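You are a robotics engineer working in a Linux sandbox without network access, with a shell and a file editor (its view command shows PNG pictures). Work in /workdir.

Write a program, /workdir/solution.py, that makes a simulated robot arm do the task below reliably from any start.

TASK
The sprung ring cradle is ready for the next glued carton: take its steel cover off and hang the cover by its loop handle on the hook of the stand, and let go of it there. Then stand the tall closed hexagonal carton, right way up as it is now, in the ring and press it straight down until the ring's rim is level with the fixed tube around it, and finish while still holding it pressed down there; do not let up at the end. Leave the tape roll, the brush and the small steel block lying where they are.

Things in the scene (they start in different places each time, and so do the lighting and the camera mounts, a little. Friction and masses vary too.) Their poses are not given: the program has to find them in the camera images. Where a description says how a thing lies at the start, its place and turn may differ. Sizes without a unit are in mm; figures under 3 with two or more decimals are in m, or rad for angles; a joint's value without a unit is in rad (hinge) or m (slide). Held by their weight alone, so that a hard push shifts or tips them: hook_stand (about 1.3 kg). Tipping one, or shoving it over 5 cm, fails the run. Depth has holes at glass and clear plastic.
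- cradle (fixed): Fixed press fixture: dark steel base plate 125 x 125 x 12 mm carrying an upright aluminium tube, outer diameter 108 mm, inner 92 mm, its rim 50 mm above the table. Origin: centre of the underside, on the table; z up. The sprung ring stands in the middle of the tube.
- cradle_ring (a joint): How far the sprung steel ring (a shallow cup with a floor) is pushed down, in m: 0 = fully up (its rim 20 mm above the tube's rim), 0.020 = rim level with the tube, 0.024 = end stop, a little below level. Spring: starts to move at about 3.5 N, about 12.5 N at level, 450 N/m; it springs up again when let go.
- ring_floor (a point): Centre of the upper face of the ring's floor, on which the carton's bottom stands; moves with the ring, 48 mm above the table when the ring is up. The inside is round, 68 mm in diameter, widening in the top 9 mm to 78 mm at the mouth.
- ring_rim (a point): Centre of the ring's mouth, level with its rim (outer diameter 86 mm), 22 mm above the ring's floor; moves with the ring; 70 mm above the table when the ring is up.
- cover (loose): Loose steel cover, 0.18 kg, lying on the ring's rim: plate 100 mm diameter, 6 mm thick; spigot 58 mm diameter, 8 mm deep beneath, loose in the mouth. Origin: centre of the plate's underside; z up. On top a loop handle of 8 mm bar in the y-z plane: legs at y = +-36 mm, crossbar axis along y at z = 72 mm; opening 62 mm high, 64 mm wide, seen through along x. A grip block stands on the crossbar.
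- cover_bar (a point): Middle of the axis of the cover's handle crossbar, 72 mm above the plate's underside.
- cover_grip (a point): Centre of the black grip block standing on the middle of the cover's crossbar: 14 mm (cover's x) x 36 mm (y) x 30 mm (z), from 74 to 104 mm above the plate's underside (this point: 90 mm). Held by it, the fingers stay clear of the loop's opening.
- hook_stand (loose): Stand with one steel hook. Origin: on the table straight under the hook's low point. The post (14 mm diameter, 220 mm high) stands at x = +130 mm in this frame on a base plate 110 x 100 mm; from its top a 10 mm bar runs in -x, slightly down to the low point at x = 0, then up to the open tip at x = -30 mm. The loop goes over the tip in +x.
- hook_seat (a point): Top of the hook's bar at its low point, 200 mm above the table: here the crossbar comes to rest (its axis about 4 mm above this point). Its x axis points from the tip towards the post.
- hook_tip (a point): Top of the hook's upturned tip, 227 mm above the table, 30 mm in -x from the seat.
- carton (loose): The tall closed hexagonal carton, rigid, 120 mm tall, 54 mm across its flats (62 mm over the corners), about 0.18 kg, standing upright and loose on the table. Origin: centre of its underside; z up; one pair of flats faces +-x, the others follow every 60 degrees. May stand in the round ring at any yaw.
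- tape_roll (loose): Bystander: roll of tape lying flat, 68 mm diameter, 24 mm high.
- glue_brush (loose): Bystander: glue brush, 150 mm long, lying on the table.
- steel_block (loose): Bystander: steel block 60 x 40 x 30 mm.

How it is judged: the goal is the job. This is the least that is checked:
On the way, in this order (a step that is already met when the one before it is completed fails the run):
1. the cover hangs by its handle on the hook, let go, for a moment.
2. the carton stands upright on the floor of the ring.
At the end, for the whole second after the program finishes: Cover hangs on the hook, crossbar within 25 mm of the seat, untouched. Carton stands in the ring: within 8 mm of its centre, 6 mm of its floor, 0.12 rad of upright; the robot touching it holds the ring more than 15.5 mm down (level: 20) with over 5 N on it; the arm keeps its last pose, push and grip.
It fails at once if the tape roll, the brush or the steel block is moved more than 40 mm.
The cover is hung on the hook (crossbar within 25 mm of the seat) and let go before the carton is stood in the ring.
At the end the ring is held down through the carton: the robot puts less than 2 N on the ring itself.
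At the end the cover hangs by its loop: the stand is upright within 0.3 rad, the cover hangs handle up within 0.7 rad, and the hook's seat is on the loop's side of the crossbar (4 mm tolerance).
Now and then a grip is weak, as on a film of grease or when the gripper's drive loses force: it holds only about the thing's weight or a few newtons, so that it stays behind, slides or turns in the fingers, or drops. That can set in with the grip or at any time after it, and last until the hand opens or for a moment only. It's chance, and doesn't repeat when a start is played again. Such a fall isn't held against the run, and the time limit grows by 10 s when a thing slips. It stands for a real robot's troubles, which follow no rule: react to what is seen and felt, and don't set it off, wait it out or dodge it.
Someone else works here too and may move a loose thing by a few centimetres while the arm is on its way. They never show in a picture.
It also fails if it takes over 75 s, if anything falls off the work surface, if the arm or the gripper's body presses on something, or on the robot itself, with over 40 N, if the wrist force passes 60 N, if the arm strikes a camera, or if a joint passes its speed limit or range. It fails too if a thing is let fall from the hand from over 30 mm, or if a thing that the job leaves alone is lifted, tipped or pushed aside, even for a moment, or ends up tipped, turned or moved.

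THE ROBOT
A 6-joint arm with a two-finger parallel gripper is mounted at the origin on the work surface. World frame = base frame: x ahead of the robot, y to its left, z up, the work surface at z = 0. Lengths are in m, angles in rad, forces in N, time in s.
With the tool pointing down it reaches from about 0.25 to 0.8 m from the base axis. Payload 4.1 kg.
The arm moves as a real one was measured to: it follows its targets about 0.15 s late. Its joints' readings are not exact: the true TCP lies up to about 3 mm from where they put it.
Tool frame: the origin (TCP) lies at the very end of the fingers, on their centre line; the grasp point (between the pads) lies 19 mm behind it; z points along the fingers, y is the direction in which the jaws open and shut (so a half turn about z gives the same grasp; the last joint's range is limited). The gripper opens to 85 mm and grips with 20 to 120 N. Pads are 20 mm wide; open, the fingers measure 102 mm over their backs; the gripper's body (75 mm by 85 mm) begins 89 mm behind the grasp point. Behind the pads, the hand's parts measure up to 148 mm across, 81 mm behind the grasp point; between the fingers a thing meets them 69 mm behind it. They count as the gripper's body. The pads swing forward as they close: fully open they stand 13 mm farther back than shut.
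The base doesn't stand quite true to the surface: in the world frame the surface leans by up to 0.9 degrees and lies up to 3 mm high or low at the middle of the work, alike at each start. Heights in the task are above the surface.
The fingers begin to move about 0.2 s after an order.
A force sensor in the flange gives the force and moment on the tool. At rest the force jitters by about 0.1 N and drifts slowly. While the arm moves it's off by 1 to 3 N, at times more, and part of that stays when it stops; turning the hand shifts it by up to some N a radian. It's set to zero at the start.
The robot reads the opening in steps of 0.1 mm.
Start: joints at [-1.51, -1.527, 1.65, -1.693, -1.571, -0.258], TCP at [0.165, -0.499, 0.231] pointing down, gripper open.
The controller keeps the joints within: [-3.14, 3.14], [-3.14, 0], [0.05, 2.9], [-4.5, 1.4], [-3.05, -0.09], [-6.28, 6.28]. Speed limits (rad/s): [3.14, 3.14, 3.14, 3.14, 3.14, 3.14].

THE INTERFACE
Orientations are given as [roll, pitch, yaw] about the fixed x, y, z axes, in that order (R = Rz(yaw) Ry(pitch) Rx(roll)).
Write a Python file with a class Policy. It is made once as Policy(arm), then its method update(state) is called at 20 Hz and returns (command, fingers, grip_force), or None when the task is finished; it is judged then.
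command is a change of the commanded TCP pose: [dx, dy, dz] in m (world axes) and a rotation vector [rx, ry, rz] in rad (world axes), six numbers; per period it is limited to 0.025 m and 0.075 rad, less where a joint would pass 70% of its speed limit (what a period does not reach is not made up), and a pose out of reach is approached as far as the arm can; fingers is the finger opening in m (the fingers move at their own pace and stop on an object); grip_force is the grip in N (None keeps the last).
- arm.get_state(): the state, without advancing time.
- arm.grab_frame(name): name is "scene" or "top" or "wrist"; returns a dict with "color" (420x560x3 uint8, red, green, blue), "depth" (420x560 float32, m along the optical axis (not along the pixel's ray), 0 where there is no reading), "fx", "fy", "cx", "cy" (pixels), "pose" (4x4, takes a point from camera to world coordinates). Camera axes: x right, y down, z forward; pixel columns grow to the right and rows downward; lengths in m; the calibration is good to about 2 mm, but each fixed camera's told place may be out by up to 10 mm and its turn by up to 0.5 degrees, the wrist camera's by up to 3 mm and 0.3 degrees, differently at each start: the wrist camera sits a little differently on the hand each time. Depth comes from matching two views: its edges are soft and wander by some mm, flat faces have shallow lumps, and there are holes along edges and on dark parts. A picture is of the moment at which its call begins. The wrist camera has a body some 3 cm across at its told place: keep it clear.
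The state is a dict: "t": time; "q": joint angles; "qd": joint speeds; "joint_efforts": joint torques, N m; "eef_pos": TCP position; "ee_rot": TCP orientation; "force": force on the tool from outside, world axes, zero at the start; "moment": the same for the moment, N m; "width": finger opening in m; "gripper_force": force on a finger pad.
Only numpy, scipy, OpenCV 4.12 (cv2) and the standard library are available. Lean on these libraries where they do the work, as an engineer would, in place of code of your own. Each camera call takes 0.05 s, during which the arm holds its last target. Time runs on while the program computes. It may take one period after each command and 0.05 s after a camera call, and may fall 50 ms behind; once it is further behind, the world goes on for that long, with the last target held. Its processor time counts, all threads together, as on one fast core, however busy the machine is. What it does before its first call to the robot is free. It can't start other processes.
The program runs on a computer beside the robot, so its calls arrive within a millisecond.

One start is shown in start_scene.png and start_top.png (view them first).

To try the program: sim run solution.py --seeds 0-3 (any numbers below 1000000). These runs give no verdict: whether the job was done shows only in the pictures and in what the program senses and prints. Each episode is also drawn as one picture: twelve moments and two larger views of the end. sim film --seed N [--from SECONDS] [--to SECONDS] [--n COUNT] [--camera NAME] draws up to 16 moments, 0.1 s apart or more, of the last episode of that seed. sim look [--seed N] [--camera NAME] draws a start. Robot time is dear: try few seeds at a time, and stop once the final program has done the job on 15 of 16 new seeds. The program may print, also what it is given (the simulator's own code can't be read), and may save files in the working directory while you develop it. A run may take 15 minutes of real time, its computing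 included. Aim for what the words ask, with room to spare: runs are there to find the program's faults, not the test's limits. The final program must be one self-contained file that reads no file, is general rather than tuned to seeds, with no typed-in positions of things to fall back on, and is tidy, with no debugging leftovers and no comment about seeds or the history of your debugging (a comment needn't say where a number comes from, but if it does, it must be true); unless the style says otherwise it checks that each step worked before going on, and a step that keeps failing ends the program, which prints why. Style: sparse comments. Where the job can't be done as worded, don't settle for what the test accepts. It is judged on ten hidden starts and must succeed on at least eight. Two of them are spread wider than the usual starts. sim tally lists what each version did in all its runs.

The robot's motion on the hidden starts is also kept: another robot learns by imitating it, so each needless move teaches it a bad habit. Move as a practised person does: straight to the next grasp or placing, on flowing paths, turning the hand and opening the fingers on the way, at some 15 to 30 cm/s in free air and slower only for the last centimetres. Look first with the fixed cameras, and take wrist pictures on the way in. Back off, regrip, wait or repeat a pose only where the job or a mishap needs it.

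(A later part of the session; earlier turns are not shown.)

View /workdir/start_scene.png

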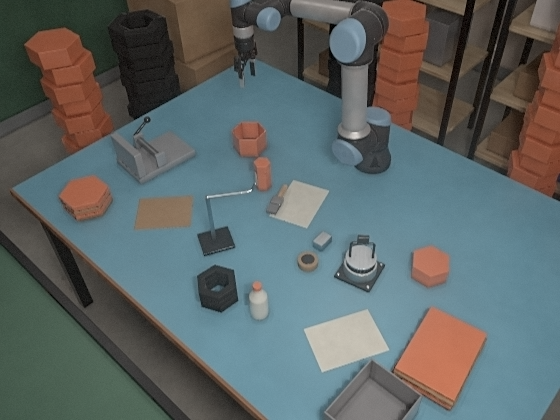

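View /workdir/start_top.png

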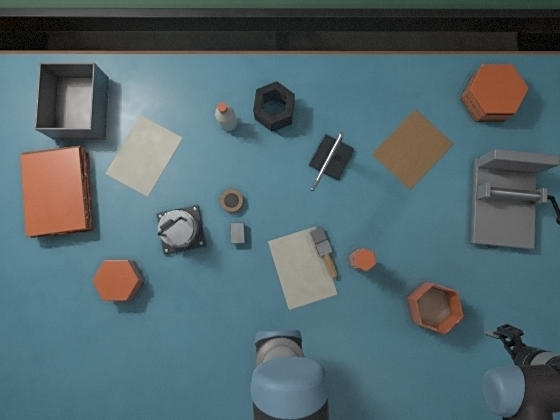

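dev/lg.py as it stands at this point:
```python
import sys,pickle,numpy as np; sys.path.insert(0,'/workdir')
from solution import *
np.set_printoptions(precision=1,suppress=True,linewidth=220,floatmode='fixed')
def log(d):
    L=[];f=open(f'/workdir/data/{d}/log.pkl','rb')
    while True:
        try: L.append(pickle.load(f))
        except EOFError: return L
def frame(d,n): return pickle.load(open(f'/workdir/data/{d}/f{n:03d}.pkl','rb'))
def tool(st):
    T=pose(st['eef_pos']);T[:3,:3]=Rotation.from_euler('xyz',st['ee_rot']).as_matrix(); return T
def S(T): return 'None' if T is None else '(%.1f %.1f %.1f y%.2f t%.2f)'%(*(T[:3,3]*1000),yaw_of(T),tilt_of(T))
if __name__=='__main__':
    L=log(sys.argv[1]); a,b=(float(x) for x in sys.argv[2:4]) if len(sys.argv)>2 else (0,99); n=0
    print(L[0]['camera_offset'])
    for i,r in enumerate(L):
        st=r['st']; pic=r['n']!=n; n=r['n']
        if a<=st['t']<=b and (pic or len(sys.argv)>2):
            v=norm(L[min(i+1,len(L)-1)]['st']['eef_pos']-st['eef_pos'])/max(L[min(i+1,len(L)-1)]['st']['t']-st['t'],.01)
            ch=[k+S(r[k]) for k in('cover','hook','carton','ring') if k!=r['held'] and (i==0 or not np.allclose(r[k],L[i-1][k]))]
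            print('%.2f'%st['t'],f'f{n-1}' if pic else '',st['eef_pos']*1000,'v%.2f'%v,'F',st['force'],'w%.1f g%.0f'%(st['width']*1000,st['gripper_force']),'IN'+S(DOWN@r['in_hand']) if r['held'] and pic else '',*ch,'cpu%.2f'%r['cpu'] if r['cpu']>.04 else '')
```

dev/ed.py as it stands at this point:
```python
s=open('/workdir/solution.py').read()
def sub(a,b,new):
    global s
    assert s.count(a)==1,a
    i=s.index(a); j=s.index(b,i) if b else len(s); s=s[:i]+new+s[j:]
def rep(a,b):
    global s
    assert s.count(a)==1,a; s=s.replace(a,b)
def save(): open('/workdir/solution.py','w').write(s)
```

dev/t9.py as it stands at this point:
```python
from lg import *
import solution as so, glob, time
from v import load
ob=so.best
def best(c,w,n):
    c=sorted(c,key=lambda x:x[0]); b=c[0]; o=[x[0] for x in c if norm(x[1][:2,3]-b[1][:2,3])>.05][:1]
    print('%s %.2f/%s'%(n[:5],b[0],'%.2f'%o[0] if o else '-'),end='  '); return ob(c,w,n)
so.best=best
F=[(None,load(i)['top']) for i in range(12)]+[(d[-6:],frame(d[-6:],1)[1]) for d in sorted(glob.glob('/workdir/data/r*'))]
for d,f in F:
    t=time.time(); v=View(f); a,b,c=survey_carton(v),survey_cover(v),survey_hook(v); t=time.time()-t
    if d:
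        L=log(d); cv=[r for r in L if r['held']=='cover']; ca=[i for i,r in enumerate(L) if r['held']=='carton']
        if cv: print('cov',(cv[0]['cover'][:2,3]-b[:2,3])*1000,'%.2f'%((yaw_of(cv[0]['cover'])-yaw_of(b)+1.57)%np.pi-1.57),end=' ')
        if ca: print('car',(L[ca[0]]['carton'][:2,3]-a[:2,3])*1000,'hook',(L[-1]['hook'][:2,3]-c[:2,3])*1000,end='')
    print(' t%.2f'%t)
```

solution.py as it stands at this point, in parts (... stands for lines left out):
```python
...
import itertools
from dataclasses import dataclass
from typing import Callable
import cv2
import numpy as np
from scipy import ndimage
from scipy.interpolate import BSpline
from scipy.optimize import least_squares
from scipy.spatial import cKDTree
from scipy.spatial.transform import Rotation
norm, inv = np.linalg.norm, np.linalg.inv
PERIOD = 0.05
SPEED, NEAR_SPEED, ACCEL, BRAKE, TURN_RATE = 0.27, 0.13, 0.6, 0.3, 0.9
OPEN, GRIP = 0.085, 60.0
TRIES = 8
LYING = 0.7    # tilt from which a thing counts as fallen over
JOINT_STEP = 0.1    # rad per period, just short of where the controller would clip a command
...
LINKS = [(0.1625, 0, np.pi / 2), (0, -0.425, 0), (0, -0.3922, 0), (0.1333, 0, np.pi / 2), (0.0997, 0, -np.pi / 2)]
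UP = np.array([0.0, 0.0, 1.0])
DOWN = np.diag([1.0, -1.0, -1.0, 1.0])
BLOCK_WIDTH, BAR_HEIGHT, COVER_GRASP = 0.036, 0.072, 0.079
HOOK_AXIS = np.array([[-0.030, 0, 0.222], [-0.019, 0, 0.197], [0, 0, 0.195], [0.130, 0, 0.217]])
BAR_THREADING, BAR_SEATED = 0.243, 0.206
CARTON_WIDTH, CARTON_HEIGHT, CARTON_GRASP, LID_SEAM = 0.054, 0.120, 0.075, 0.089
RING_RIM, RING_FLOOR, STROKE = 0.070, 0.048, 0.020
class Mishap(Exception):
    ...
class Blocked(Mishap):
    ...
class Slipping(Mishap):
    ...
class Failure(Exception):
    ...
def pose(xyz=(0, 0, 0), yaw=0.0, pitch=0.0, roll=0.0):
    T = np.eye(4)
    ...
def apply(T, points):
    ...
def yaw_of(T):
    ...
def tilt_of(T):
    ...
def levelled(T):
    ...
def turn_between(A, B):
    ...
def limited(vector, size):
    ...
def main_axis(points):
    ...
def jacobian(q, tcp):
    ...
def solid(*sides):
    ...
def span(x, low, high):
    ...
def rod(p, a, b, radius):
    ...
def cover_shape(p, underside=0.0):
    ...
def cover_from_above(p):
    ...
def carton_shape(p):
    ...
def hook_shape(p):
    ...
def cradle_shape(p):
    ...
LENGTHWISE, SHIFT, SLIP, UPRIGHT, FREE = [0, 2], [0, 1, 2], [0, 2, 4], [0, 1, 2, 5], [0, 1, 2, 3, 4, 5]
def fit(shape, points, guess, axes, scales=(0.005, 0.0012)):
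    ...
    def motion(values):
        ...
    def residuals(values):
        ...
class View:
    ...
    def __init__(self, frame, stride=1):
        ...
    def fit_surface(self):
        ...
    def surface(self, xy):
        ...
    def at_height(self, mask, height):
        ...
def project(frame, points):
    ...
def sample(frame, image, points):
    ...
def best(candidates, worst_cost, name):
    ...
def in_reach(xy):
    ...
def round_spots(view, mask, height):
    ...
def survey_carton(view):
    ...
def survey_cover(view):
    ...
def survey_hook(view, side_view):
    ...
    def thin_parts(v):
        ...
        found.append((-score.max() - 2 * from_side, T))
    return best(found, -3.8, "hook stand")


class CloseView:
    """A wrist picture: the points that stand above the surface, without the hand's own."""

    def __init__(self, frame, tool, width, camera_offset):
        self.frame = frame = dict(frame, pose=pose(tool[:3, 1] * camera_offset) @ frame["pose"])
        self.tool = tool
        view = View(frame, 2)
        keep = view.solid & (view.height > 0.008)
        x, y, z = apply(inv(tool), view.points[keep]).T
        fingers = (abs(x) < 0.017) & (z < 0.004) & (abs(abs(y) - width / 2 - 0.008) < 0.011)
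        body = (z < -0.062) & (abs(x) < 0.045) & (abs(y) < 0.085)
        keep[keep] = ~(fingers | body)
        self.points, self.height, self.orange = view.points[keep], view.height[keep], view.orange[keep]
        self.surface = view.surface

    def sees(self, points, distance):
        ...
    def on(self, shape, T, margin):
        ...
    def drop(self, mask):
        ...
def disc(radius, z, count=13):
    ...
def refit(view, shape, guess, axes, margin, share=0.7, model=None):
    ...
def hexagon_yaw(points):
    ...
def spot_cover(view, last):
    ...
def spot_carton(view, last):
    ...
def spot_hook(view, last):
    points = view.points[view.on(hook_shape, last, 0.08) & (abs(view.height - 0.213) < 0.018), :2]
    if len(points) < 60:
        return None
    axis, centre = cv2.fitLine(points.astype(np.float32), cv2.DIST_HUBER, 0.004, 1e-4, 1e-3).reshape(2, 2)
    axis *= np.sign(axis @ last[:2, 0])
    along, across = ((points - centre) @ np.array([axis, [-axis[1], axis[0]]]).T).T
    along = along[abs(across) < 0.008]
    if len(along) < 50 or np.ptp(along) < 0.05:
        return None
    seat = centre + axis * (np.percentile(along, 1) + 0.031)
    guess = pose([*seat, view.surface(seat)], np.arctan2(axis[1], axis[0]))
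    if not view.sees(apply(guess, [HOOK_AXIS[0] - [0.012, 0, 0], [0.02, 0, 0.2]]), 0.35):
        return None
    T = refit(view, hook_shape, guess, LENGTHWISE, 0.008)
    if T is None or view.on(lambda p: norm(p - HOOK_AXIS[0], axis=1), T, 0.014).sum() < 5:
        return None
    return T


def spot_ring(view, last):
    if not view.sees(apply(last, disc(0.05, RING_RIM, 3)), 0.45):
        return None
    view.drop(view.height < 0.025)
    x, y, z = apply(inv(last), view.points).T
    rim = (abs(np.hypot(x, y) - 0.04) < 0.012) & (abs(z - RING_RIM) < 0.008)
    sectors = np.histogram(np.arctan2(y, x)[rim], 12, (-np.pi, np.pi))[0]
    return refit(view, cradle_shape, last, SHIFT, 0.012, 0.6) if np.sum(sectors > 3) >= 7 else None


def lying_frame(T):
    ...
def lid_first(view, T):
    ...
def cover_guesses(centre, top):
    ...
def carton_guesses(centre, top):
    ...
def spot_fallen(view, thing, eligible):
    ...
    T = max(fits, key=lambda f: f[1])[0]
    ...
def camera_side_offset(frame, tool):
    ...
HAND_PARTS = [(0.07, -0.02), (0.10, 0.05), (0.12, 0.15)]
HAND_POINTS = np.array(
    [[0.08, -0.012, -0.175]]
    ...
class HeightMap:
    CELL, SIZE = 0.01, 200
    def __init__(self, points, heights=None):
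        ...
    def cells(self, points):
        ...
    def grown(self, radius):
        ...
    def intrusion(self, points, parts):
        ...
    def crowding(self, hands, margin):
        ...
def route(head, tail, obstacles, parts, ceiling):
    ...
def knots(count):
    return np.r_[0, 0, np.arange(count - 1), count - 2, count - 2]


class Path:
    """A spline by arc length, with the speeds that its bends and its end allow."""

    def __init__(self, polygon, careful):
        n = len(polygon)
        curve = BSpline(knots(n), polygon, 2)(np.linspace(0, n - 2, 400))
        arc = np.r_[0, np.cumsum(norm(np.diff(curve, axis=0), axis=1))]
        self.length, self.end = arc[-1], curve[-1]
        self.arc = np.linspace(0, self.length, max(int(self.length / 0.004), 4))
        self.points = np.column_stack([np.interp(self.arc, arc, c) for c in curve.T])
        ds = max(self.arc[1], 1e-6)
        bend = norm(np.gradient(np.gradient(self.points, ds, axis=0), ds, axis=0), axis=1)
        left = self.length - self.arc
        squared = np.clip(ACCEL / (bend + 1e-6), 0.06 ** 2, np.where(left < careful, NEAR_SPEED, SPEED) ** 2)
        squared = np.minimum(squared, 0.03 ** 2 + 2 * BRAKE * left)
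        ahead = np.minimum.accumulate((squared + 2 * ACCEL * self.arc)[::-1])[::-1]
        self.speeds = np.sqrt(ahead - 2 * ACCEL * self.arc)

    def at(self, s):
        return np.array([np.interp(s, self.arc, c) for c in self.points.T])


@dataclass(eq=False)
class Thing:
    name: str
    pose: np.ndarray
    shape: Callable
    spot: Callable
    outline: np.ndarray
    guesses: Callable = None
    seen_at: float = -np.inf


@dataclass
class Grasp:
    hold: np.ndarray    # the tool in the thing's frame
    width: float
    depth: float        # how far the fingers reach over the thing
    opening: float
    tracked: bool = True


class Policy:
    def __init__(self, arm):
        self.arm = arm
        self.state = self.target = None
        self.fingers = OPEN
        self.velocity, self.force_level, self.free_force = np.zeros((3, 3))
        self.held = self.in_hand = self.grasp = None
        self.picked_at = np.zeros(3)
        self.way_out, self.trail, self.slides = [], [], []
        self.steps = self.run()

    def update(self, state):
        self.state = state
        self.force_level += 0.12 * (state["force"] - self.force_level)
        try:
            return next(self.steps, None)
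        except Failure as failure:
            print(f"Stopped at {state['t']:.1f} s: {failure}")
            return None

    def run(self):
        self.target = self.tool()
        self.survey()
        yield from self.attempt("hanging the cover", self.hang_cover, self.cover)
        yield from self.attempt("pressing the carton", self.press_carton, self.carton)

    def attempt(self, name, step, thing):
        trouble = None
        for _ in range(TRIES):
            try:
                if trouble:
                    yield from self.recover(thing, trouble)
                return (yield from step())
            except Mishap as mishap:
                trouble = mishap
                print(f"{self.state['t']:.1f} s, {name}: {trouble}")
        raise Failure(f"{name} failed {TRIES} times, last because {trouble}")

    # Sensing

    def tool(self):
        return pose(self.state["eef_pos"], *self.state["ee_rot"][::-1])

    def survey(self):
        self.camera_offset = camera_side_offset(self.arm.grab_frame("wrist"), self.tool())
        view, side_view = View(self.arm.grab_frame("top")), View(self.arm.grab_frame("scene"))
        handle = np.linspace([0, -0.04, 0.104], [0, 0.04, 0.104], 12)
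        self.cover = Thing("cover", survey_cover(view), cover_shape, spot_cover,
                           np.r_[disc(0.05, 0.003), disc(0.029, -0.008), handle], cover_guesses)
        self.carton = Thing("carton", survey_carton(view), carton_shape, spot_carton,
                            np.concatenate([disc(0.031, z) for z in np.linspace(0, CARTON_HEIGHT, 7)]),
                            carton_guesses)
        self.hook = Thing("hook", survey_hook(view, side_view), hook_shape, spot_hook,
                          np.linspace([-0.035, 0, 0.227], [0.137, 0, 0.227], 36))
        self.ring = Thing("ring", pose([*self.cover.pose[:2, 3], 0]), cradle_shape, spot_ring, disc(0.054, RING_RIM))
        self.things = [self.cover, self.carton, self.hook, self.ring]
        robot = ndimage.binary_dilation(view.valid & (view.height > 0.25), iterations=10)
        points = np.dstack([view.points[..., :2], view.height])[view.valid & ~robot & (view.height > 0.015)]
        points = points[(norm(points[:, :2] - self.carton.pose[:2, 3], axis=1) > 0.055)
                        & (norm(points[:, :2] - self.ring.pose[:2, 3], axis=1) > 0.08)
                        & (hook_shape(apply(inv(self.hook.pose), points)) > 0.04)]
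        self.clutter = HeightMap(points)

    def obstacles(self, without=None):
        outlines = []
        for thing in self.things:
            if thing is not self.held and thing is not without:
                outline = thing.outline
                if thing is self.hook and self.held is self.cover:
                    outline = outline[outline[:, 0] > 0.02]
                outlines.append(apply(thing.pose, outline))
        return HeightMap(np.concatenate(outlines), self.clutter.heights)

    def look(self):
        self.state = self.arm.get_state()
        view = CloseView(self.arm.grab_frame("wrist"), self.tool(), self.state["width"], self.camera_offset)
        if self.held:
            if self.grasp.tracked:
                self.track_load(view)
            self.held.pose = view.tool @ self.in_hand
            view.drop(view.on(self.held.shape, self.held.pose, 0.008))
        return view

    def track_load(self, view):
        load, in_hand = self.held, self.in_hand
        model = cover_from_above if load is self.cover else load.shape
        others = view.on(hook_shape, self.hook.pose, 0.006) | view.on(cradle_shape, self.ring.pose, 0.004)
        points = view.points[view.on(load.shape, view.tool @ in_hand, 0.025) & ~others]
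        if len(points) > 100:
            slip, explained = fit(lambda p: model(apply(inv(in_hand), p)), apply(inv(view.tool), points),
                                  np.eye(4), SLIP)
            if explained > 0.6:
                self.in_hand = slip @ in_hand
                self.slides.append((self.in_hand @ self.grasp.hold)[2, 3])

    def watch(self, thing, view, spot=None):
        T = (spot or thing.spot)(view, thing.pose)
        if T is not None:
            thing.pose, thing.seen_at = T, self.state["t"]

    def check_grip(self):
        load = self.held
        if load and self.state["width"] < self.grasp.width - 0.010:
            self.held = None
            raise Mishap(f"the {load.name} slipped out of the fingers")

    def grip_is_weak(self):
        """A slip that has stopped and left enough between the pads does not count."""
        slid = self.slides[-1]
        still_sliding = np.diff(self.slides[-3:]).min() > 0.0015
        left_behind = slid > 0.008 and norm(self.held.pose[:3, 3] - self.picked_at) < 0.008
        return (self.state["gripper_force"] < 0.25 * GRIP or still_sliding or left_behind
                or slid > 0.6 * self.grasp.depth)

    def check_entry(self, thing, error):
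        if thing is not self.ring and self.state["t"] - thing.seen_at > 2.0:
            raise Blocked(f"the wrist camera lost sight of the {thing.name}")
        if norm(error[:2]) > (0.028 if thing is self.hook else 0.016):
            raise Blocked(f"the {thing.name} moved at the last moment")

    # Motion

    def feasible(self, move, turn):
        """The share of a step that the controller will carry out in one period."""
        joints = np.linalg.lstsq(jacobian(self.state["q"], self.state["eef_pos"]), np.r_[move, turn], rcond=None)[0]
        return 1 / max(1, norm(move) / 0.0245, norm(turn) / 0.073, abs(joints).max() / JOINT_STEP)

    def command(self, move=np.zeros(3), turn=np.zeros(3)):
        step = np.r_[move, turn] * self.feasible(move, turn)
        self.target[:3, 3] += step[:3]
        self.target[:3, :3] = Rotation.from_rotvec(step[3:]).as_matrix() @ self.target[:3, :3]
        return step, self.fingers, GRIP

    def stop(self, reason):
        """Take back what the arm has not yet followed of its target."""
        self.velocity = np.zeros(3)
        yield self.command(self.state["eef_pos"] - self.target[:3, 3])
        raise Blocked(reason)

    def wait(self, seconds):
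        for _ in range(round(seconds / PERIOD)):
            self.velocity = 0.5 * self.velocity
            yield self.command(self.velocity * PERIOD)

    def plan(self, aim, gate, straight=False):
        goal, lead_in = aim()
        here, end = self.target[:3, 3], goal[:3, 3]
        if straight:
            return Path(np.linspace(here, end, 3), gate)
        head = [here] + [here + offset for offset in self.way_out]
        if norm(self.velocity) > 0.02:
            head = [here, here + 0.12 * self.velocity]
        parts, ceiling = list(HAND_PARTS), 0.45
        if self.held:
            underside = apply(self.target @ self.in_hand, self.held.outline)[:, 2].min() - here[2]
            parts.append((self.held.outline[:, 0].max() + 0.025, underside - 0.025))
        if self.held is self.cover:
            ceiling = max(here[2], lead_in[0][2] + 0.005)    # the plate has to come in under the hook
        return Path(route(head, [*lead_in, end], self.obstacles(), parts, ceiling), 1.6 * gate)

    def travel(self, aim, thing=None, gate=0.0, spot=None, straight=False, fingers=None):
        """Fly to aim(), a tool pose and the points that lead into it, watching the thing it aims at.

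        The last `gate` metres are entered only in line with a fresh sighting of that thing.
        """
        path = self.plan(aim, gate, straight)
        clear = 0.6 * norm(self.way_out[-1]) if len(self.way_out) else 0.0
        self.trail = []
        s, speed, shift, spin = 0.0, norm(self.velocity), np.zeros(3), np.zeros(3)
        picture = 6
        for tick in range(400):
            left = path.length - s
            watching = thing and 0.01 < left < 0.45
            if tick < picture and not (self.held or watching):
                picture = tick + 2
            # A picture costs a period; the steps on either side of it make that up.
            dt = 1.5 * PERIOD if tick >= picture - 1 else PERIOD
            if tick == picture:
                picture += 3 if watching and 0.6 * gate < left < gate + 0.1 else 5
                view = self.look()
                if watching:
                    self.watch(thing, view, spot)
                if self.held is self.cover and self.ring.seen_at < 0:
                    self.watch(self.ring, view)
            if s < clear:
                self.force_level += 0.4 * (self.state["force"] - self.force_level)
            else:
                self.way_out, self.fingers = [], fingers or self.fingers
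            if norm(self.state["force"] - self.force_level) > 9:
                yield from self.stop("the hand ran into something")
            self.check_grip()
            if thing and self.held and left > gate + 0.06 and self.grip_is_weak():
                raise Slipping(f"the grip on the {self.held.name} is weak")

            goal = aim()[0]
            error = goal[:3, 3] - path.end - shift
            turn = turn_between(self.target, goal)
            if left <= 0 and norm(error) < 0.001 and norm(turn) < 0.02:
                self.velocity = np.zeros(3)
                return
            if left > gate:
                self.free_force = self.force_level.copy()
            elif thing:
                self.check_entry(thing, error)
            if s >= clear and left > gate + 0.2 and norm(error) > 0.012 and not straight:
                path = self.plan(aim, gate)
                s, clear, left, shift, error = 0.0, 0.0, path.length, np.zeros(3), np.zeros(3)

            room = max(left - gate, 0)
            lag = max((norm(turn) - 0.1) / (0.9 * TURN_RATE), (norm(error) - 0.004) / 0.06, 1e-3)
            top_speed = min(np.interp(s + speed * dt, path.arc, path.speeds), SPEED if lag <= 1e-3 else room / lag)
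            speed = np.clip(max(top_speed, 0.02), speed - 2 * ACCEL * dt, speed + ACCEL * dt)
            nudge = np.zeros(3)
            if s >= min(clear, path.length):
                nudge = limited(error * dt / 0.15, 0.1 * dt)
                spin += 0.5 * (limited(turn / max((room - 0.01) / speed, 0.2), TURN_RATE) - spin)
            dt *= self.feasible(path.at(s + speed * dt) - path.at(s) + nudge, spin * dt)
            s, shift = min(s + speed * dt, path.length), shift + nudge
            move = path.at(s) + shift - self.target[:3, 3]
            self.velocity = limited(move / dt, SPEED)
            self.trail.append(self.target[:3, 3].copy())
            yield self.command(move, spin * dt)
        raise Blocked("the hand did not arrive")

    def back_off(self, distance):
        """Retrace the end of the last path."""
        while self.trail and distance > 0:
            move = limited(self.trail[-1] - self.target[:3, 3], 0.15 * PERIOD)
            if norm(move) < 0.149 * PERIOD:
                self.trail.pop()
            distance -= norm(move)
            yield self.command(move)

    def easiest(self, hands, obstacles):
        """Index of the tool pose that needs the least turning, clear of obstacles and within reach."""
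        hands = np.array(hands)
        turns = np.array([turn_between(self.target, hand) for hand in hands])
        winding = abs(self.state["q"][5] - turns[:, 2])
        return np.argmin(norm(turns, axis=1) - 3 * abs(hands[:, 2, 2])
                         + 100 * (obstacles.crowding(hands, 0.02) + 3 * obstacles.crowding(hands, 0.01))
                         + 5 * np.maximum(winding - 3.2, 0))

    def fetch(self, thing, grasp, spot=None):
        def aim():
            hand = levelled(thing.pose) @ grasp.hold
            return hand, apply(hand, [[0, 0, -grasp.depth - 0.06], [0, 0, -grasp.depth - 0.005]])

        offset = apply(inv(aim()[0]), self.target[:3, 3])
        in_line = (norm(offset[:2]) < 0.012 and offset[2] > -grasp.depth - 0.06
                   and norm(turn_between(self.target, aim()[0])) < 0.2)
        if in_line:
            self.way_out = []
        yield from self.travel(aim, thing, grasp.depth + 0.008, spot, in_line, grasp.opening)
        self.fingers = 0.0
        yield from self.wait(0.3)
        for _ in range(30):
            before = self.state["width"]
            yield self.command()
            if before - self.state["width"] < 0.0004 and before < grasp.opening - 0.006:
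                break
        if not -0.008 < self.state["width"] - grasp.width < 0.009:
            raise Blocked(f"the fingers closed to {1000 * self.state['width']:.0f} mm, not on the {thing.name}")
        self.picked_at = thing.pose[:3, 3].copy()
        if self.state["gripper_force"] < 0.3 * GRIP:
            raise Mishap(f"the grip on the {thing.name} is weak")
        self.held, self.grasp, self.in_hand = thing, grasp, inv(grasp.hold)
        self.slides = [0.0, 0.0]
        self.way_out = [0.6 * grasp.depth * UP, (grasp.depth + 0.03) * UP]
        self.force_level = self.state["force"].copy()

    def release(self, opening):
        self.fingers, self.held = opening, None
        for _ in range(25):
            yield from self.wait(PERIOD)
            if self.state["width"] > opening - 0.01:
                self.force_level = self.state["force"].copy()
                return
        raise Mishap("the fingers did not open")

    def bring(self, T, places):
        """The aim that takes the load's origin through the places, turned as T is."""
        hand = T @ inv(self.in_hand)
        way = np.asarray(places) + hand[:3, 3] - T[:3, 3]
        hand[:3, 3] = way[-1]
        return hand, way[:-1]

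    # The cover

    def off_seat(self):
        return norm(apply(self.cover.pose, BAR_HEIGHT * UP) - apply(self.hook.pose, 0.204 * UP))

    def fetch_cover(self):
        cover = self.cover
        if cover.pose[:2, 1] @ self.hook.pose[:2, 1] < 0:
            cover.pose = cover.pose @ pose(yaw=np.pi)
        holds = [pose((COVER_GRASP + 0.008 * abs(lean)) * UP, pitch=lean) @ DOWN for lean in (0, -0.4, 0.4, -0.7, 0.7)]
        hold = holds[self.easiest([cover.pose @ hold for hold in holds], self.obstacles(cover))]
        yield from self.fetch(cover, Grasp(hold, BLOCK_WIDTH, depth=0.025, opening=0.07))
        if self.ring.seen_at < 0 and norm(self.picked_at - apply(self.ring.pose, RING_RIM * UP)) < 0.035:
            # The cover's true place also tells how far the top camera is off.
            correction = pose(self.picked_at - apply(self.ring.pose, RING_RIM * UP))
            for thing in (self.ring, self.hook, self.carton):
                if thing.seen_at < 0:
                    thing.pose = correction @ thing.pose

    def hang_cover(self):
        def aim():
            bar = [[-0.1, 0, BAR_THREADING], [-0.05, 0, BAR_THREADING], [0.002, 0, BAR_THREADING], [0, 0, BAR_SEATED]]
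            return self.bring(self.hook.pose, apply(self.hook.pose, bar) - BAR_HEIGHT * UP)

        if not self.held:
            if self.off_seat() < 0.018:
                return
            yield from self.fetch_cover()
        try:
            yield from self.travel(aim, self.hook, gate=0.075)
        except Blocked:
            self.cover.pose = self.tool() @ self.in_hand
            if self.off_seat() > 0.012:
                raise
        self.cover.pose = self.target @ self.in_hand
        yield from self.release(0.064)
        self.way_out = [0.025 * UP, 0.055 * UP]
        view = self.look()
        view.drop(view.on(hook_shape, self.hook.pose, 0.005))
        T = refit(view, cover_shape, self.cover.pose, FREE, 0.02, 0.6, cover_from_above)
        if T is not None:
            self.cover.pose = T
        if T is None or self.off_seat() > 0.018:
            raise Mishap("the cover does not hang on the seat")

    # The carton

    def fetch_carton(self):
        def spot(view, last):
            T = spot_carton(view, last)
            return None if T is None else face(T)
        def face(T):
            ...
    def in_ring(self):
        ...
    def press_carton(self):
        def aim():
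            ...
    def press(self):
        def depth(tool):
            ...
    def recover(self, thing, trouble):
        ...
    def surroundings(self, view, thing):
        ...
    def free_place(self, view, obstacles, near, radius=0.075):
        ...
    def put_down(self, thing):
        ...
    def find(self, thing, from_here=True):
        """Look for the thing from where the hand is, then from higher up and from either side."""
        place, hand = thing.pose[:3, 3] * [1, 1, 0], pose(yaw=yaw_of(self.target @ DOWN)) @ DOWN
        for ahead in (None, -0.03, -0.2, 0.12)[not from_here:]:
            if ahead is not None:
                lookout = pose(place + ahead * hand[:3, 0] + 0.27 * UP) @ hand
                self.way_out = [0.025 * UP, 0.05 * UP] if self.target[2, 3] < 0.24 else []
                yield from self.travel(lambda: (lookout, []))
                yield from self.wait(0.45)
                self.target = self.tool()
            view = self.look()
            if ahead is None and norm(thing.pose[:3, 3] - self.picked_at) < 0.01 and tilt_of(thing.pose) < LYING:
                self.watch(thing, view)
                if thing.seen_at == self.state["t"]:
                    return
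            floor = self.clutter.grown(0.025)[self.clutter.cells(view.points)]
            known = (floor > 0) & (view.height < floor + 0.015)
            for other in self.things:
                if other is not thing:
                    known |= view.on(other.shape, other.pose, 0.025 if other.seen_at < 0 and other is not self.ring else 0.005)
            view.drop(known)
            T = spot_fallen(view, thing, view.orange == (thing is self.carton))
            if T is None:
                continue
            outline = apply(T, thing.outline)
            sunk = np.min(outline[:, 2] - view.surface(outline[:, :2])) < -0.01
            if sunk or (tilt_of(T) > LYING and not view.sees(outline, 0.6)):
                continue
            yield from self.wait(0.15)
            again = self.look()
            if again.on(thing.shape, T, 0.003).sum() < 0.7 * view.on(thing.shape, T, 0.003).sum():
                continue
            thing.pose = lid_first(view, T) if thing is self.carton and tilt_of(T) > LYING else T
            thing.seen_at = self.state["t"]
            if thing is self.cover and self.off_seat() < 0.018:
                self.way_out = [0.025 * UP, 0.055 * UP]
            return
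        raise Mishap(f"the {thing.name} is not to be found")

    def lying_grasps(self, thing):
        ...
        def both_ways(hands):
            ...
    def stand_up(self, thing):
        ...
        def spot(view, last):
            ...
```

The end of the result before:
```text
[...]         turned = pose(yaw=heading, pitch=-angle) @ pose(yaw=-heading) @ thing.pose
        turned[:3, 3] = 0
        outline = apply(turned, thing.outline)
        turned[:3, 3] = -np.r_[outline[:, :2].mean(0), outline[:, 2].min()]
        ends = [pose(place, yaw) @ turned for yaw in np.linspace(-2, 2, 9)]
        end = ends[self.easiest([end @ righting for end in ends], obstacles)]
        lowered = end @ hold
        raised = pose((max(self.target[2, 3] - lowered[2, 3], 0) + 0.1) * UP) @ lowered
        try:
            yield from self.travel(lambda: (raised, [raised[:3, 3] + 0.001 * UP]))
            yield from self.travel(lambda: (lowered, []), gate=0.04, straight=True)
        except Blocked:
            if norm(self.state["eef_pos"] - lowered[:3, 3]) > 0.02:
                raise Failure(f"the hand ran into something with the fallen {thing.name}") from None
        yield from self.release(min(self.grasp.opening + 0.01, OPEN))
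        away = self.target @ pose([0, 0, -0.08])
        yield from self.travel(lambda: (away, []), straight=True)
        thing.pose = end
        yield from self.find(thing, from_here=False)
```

```bash
cd /workdir/dev; cat > t11.py <<'E'
from lg import *
for d,t in (('r25797',7.2),('r03137',7.6),('r50213',6.4),('r71921',5.9),('r47142',6.0),('r29914',4.0),('r61685',6.0),('r98079',10.7)):
    L=log(d); i=min(range(len(L)),key=lambda i:abs(L[i]['st']['t']-t)); old=L[i-3]['hook']; new=L[-1]['hook']; p=L[i]['st']['eef_pos']
    m=9
    for r in L[i:]:
        if r['held']=='cover' and r['st']['eef_pos'][2]>.235:
            C=tool(r['st'])@r['in_hand']; pts=np.concatenate([np.linspace(a,b,15) for a,b in zip(HOOK_AXIS,HOOK_AXIS[1:])]); m=min(m,cover_shape(apply(inv(C)@new,pts)).min()-.005)
    print(d,apply(inv(old),p)*1000,'dist seat %.0f'%(norm(p-apply(old,[0,0,.2]))*1000),'moved',apply(inv(old),new[:3,3])*1000,'clear %.1f'%(m*1000))
E
python3 t11.py
```

```text
r25797 [-103.8  100.5  254.3] dist seat 154 moved [-23.7  19.1   2.1] clear 12.0
r03137 [-83.3 -28.7 251.2] dist seat 102 moved [ -0.6 -29.8   0.9] clear 11.9
r50213 [-72.4  -5.8 250.9] dist seat 89 moved [ 27.0 -10.8   2.1] clear 7.0
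r71921 [-27.9 142.2 234.1] dist seat 149 moved [-3.3 30.9  1.4] clear 11.7
r47142 [   3.5 -143.3  233.9] dist seat 147 moved [ 9.4 28.9 -2.0] clear 11.6
r29914 [  99.3 -221.9  150.6] dist seat 248 moved [-16.7 -32.0  -4.0] clear 12.1
r61685 [  19.7 -162.7  230.2] dist seat 167 moved [-47.3   8.4  -3.7] clear 1.0
r98079 [ -2.5  -0.1 231.6] dist seat 32 moved [-0.0 -0.0  0.0] clear 9000.0
```

```bash
cd /workdir/dev; python3 lg.py r98079 | awk '$1>8.5&&$1<12.5' | cut -c1-210; echo; python3 lg.py r61685 | grep -E "hook|g6" | awk '$1>4.5&&$1<24'| cut -c1-210
```

```text
8.62 f24 [535.9   5.1 187.0] v0.28 F [-1.5 -1.5 -3.2] w32.8 g61 IN(0.2 0.0 -79.4 y-0.00 t0.00) 
8.93 f25 [523.5  83.3 203.1] v0.28 F [-2.5 -0.2 -2.6] w32.8 g61 IN(0.1 0.0 -79.3 y-0.00 t0.00) 
9.22 f26 [519.2 162.3 219.3] v0.28 F [-1.8 -0.3 -3.0] w32.8 g61 IN(0.4 0.0 -79.3 y-0.00 t0.00) hook(604.0 283.9 -6.0 y-0.33 t0.00) 
9.53 f27 [512.8 241.5 231.7] v0.25 F [-1.9  0.1 -1.7] w32.8 g61 IN(-0.1 0.0 -79.3 y-0.00 t0.00) hook(604.6 284.2 -5.2 y-0.32 t0.00) 
9.72 f28 [514.0 283.4 238.6] v0.15 F [-2.9  1.6 -3.1] w32.8 g61 IN(0.4 0.0 -79.4 y-0.00 t0.00) hook(604.3 284.9 -5.0 y-0.33 t0.00) 
9.93 f29 [523.2 305.0 243.4] v0.09 F [-3.1  1.0 -2.2] w32.8 g61 IN(-0.1 0.0 -79.4 y-0.00 t0.00) hook(605.6 285.0 -4.7 y-0.34 t0.00) 
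10.12 f30 [543.0 306.1 245.2] v0.14 F [-3.2  1.6 -1.6] w32.8 g61 IN(0.3 0.0 -79.4 y-0.00 t0.00) hook(605.0 285.3 -4.7 y-0.34 t0.00) 
10.32 f31 [567.7 298.4 245.5] v0.13 F [-2.8  1.3 -2.5] w32.8 g61 IN(0.3 0.0 -79.4 y-0.00 t0.01) hook(604.6 285.2 -4.6 y-0.33 t0.00) 
10.62 f32 [598.0 287.7 236.1] v0.10 F [-1.7  1.3 -1.7] w32.8 g61 IN(0.0 0.0 -79.4 y-0.00 t0.00) 
10.93 f33 [604.5 285.2 213.8] v0.04 F [-1.8  0.4 -2.6] w32.8 g61  cover(604.7 285.2 129.4 y-0.33 t0.00) 
11.38 f34 [604.7 285.2 208.8] v0.00 F [-1.7  0.6  0.3] w61.2 g0  cover(609.3 302.6 124.5 y-0.30 t0.31) carton(657.5 19.8 0.0 y-0.33 t0.00) 
11.72 f35 [604.6 285.2 220.3] v0.13 F [-1.8  1.0 -1.2] w64.1 g0  
12.03 f36 [605.4 282.5 251.9] v0.11 F [-2.0  1.8 -0.5] w64.1 g0  
12.32 f37 [614.7 236.7 261.4] v0.27 F [-2.3  2.5  0.1] w85.0 g0  carton(649.6 15.0 -1.2 y-0.61 t0.00) 

4.72 f12 [ 646.7 -119.9  193.4] v0.15 F [-0.7  1.7 -2.7] w32.5 g62 IN(0.8 0.0 -80.1 y-0.00 t0.01) 
5.03 f13 [631.0 -65.6 211.5] v0.28 F [-0.4  2.4 -1.7] w32.5 g62 IN(0.8 0.0 -80.1 y-0.00 t0.01) ring(649.5 -125.2 2.6 y-0.00 t0.00) 
5.33 f14 [608.4  11.1 219.8] v0.28 F [-0.1  2.1 -2.3] w32.5 g62 IN(0.8 0.0 -80.2 y-0.00 t0.01) 
19.70 f50 [504.7  57.2  96.5] v0.13 F [-0.8  0.0 -3.5] w32.6 g60 IN(-0.1 0.0 -79.7 y-0.00 t0.02) 
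20.00 f51 [506.2  66.2 137.1] v0.23 F [-0.2 -1.7 -3.4] w32.6 g60 IN(0.3 0.0 -79.8 y-0.00 t0.02) 
20.30 f52 [508.3 123.0 182.7] v0.28 F [ 0.6  0.2 -2.6] w32.6 g60 IN(0.4 0.0 -79.8 y-0.00 t0.02) 
20.60 f53 [509.9 195.2 218.8] v0.28 F [ 1.0 -0.3 -2.9] w32.6 g60 IN(0.3 0.0 -79.8 y-0.00 t0.02) 
20.90 f54 [511.6 271.9 241.1] v0.23 F [ 0.5  0.9 -2.0] w32.6 g60 IN(0.9 0.0 -79.8 y-0.00 t0.03) hook(562.8 326.9 -4.2 y-0.34 t0.00) 
21.10 f55 [509.2 310.8 246.1] v0.16 F [-0.4  1.6 -2.7] w32.6 g60 IN(0.3 0.0 -79.9 y-0.00 t0.02) hook(562.8 330.6 -3.8 y-0.35 t0.00) 
21.30 f56 [500.6 337.7 247.4] v0.09 F [-1.7  2.5 -1.7] w32.6 g60 IN(0.5 0.0 -79.9 y-0.00 t0.02) hook(563.0 331.5 -3.7 y-0.35 t0.00) 
21.50 f57 [504.6 348.9 247.4] v0.09 F [-1.5  2.8 -1.9] w32.6 g60 IN(0.7 0.0 -79.8 y-0.00 t0.02) hook(563.8 331.4 -3.8 y-0.35 t0.00) 
21.70 f58 [523.3 345.1 247.1] v0.13 F [-1.5  3.4 -1.7] w32.6 g60 IN(0.4 0.0 -79.8 y-0.00 t0.02) hook(564.0 331.5 -3.6 y-0.35 t0.00) 
21.90 f59 [546.3 337.7 245.6] v0.11 F [-0.8  2.8 -1.4] w32.6 g60 IN(0.5 0.0 -79.8 y-0.00 t0.02) hook(563.8 331.3 -3.7 y-0.34 t0.00) 
22.20 f60 [563.8 331.2 223.7] v0.07 F [-0.3  3.2 -1.9] w32.6 g60 IN(0.3 0.0 -79.8 y-0.00 t0.02)
```

```bash
cd /workdir; sim film --seed 31 --from 10.4 --to 12.2 --n 12 --camera wrist; python3 - <<'E'
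import cv2
im=cv2.imread('pics/film_61_31.png')[675:,600:]; cv2.imwrite('pics/d.png',cv2.resize(im[80:300,60:330],None,fx=4,fy=4,interpolation=cv2.INTER_CUBIC))
E
cp $(ls -t pics/part* | head -1) pics/e.png
```

View /workdir/pics/e.png

View /workdir/pics/d.png

```text
picture: /workdir/pics/part_3_31.png
```

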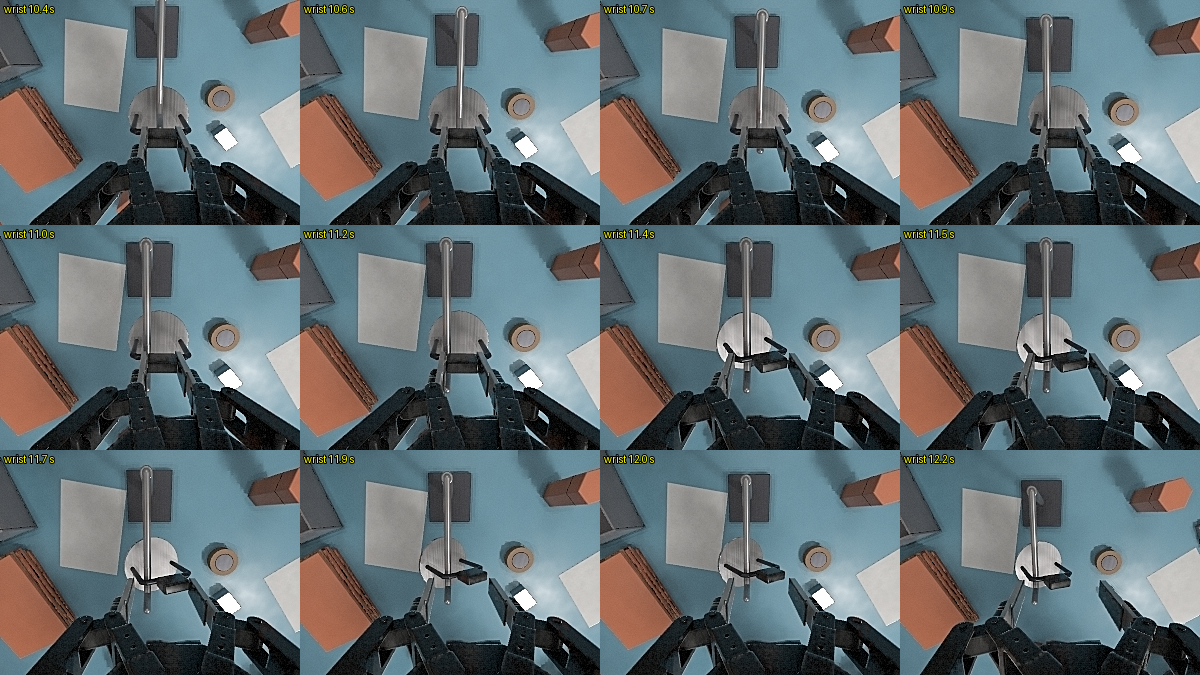

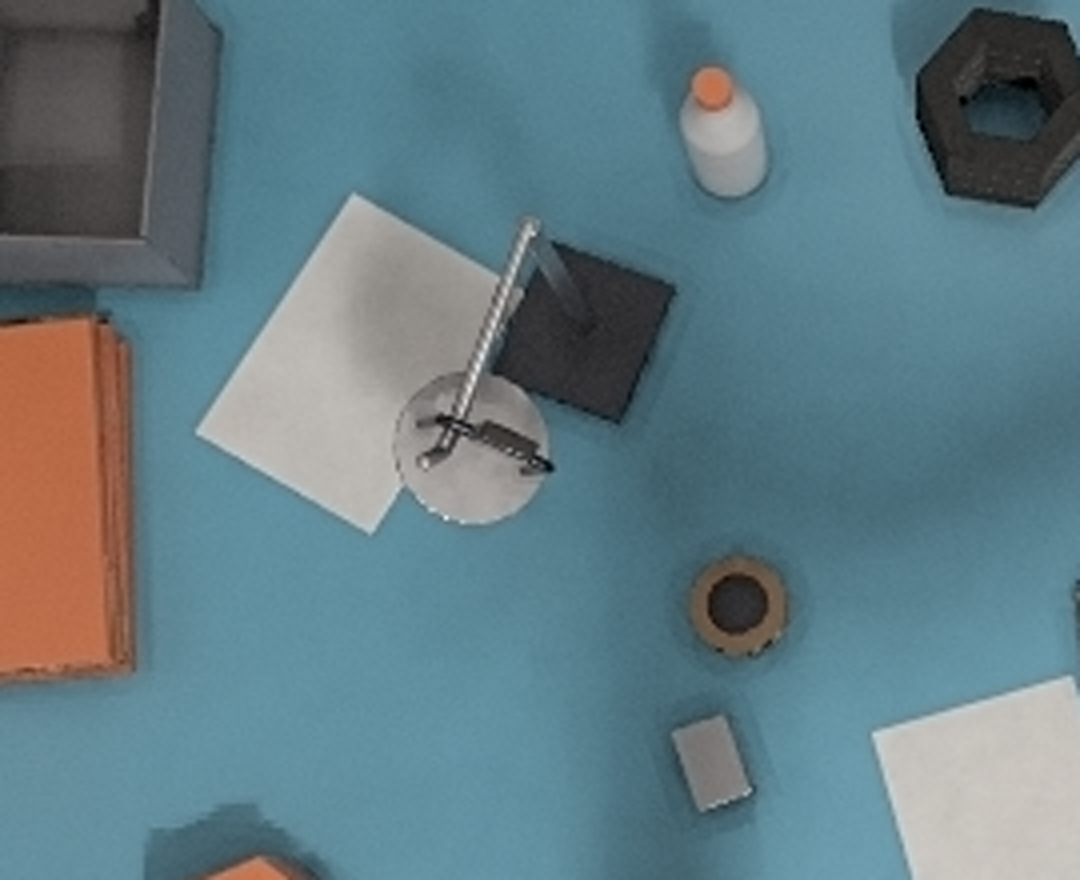

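```bash
cd /workdir/dev; python3 - <<'E'
from ed import *
sub('''    seat = centre + axis * (np.percentile(along, 1)''','def spot_ring','''
    def at(distance):
        seat = centre + axis * distance
        return pose([*seat, view.surface(seat)], np.arctan2(axis[1], axis[0]))

    guess = at(np.percentile(along, 1) + 0.031)
    if view.sees(apply(guess, [HOOK_AXIS[0] - [0.012, 0, 0], [0.02, 0, 0.2]]), 0.35):
        T = refit(view, hook_shape, guess, LENGTHWISE, 0.008)
        if T is not None and view.on(lambda p: norm(p - HOOK_AXIS[0], axis=1), T, 0.012).sum() >= 5:
            return T
    # Once the loop hides the tip, the post's end serves; it is the less exact of the two.
    guess = at(np.percentile(along, 99) - 0.133)
    if not view.sees(apply(guess, [[0.145, 0, 0.222], [0.04, 0, 0.2]]), 0.3):
        return None
    guess[2, 3] = last[2, 3]
    if view.on(hook_shape, guess, 0.004).sum() < 0.7 * len(along):
        return None
    return last if norm(guess[:2, 3] - last[:2, 3]) < 0.005 else guess


''')
rep('watching = thing and 0.01 < left < 0.45','watching = thing and left < 0.45 and (left > 0.01 or thing is self.hook)')
rep('picture += 3 if watching and 0.6 * gate < left < gate + 0.1 else 5','picture += 3 if watching and left < gate + 0.1 else 5')
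sub('    def hang_cover(self):','    # The carton','''    def on_hook(self):
        x, y, z = apply(inv(self.hook.pose) @ self.cover.pose, BAR_HEIGHT * UP)
        return -0.02 < x < 0.1 and abs(y) < 0.036 and 0.185 < z < 0.23

    def hang_cover(self):
        def through(*bar):
            return lambda: self.bring(self.hook.pose, apply(self.hook.pose, bar) - BAR_HEIGHT * UP)

        if not self.held:
            if self.off_seat() < 0.015:
                return
            yield from self.fetch_cover()
        seat = [0, 0, BAR_SEATED]
        try:
            if self.on_hook():
                self.way_out = []
                yield from self.travel(through([0.002, 0, BAR_SEATED + 0.022]), straight=True)
                yield from self.travel(through(seat), straight=True)
            else:
                line = [[x, 0, BAR_THREADING] for x in (-0.1, -0.05, 0.002)]
                yield from self.travel(through(*line, seat), self.hook, gate=0.075)
        except Blocked:
            self.cover.pose = self.tool() @ self.in_hand
            if self.off_seat() > 0.012:
                raise
        self.cover.pose = self.target @ self.in_hand
        yield from self.release(0.064)
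        self.way_out = [0.025 * UP, 0.055 * UP]
        view = self.look()
        T = refit(view, cover_shape, self.cover.pose, FREE, 0.02, 0.55, cover_from_above)
        if T is not None:
            self.cover.pose = T
        view.drop(view.on(cover_shape, self.cover.pose, 0.01))
        self.watch(self.hook, view)
        if T is None or self.off_seat() > 0.011:
            raise Mishap("the cover does not hang in the middle of the seat")

''')
rep('if thing is self.cover and self.off_seat() < 0.018:','if thing is self.cover and self.on_hook():')
save()
E
cat > t12.py <<'E'
from lg import *
import glob
for d in sorted(glob.glob('/workdir/data/r*')):
    d=d[-6:]; L=log(d); out=[]; n=0
    for r in L:
        if r['n']!=n and r['n']>3:
            name,f,st=frame(d,r['n']-1); p=apply(inv(r['hook']),st['eef_pos'])
            if name=='wrist' and abs(p[0]+.01)<.03 and abs(p[1])<.02 and .2<p[2]<.26 and st['width']<.063:
                c=CloseView(f,tool(st),st['width'],r['camera_offset']); c.drop(c.on(cover_shape,r['cover'],.008))
                last=r['hook']@pose([0,.008,0]); T=spot_hook(c,last)
                out.append('None' if T is None else str(apply(inv(r['hook']),T[:3,3])*1000))
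        n=r['n']
    print(d,*out)
E
python3 t12.py
```

```text
r01919 [0.0 0.0 0.0] [6.3 0.2 1.0] None
r03137 None None None
r03367 [0.0 0.0 0.0] [-0.7  0.2 -0.3] None
r07428 None [-2.3  0.2 -0.3] None
r18234 [-0.0  0.0  0.0] [ 0.0 -0.0  0.0] None None
r25797 [14.7  1.2  2.7] [4.4 2.0 1.3]
r28434 [-0.0  0.0  0.0] [0.0 0.0 0.0] None None
r28856 [0.0 0.0 0.0] [-2.1 -0.1 -0.3] [-10.1   0.2   0.0] [-10.2   0.2   0.0]
r29914 [0.0 0.0 0.0] None None None
r38594 [ 0.0 -0.0  0.0] [5.1 0.4 0.8] None
r47142 None [-1.3  0.2 -0.3] None
r47151 [-0.0  0.0  0.0] [-10.1   0.3   0.0] [-10.3   0.6   0.0] [-9.9  0.5  0.0]
r47954 [0.0 0.0 0.0] [ 0.0 -0.0  0.0] None None
r50213 [ 0.0 -0.0  0.0] [ 0.0 -0.0  0.0] [-10.4   0.6  -1.5] [-10.1   0.6   0.0]
r51514 [9.5 1.9 1.4] [8.8 2.0 1.3]
r53646
r54553 [0.0 0.0 0.0] [ 3.6 -0.1  0.5] None
r56954 None [-0.7 -0.1 -0.1] None
r58227 None None
r61408 None None None
r61685 None [6.6 0.0 1.2] None
r62005 None None
r64436 None [-0.0 -0.1  0.1] None
r64483 [0.0 0.0 0.0] None None
r66997 [-0.0  0.0  0.0] [-3.1 -0.2 -0.7] None
r71921 None [-0.6 -0.5  0.1] None
r74309 [0.0 0.0 0.0] [0.0 0.0 0.0] None None
r80534 [ 0.0 -0.0  0.0] None None
r81525 [0.0 0.0 0.0] None None
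r84678 None None None
r86750 None None None
r92784 [-0.2  2.6 -0.1] [-2.0  2.5 -0.2]
r95112 None None
r98079 [-0.0 -0.0  0.0] None None None
```

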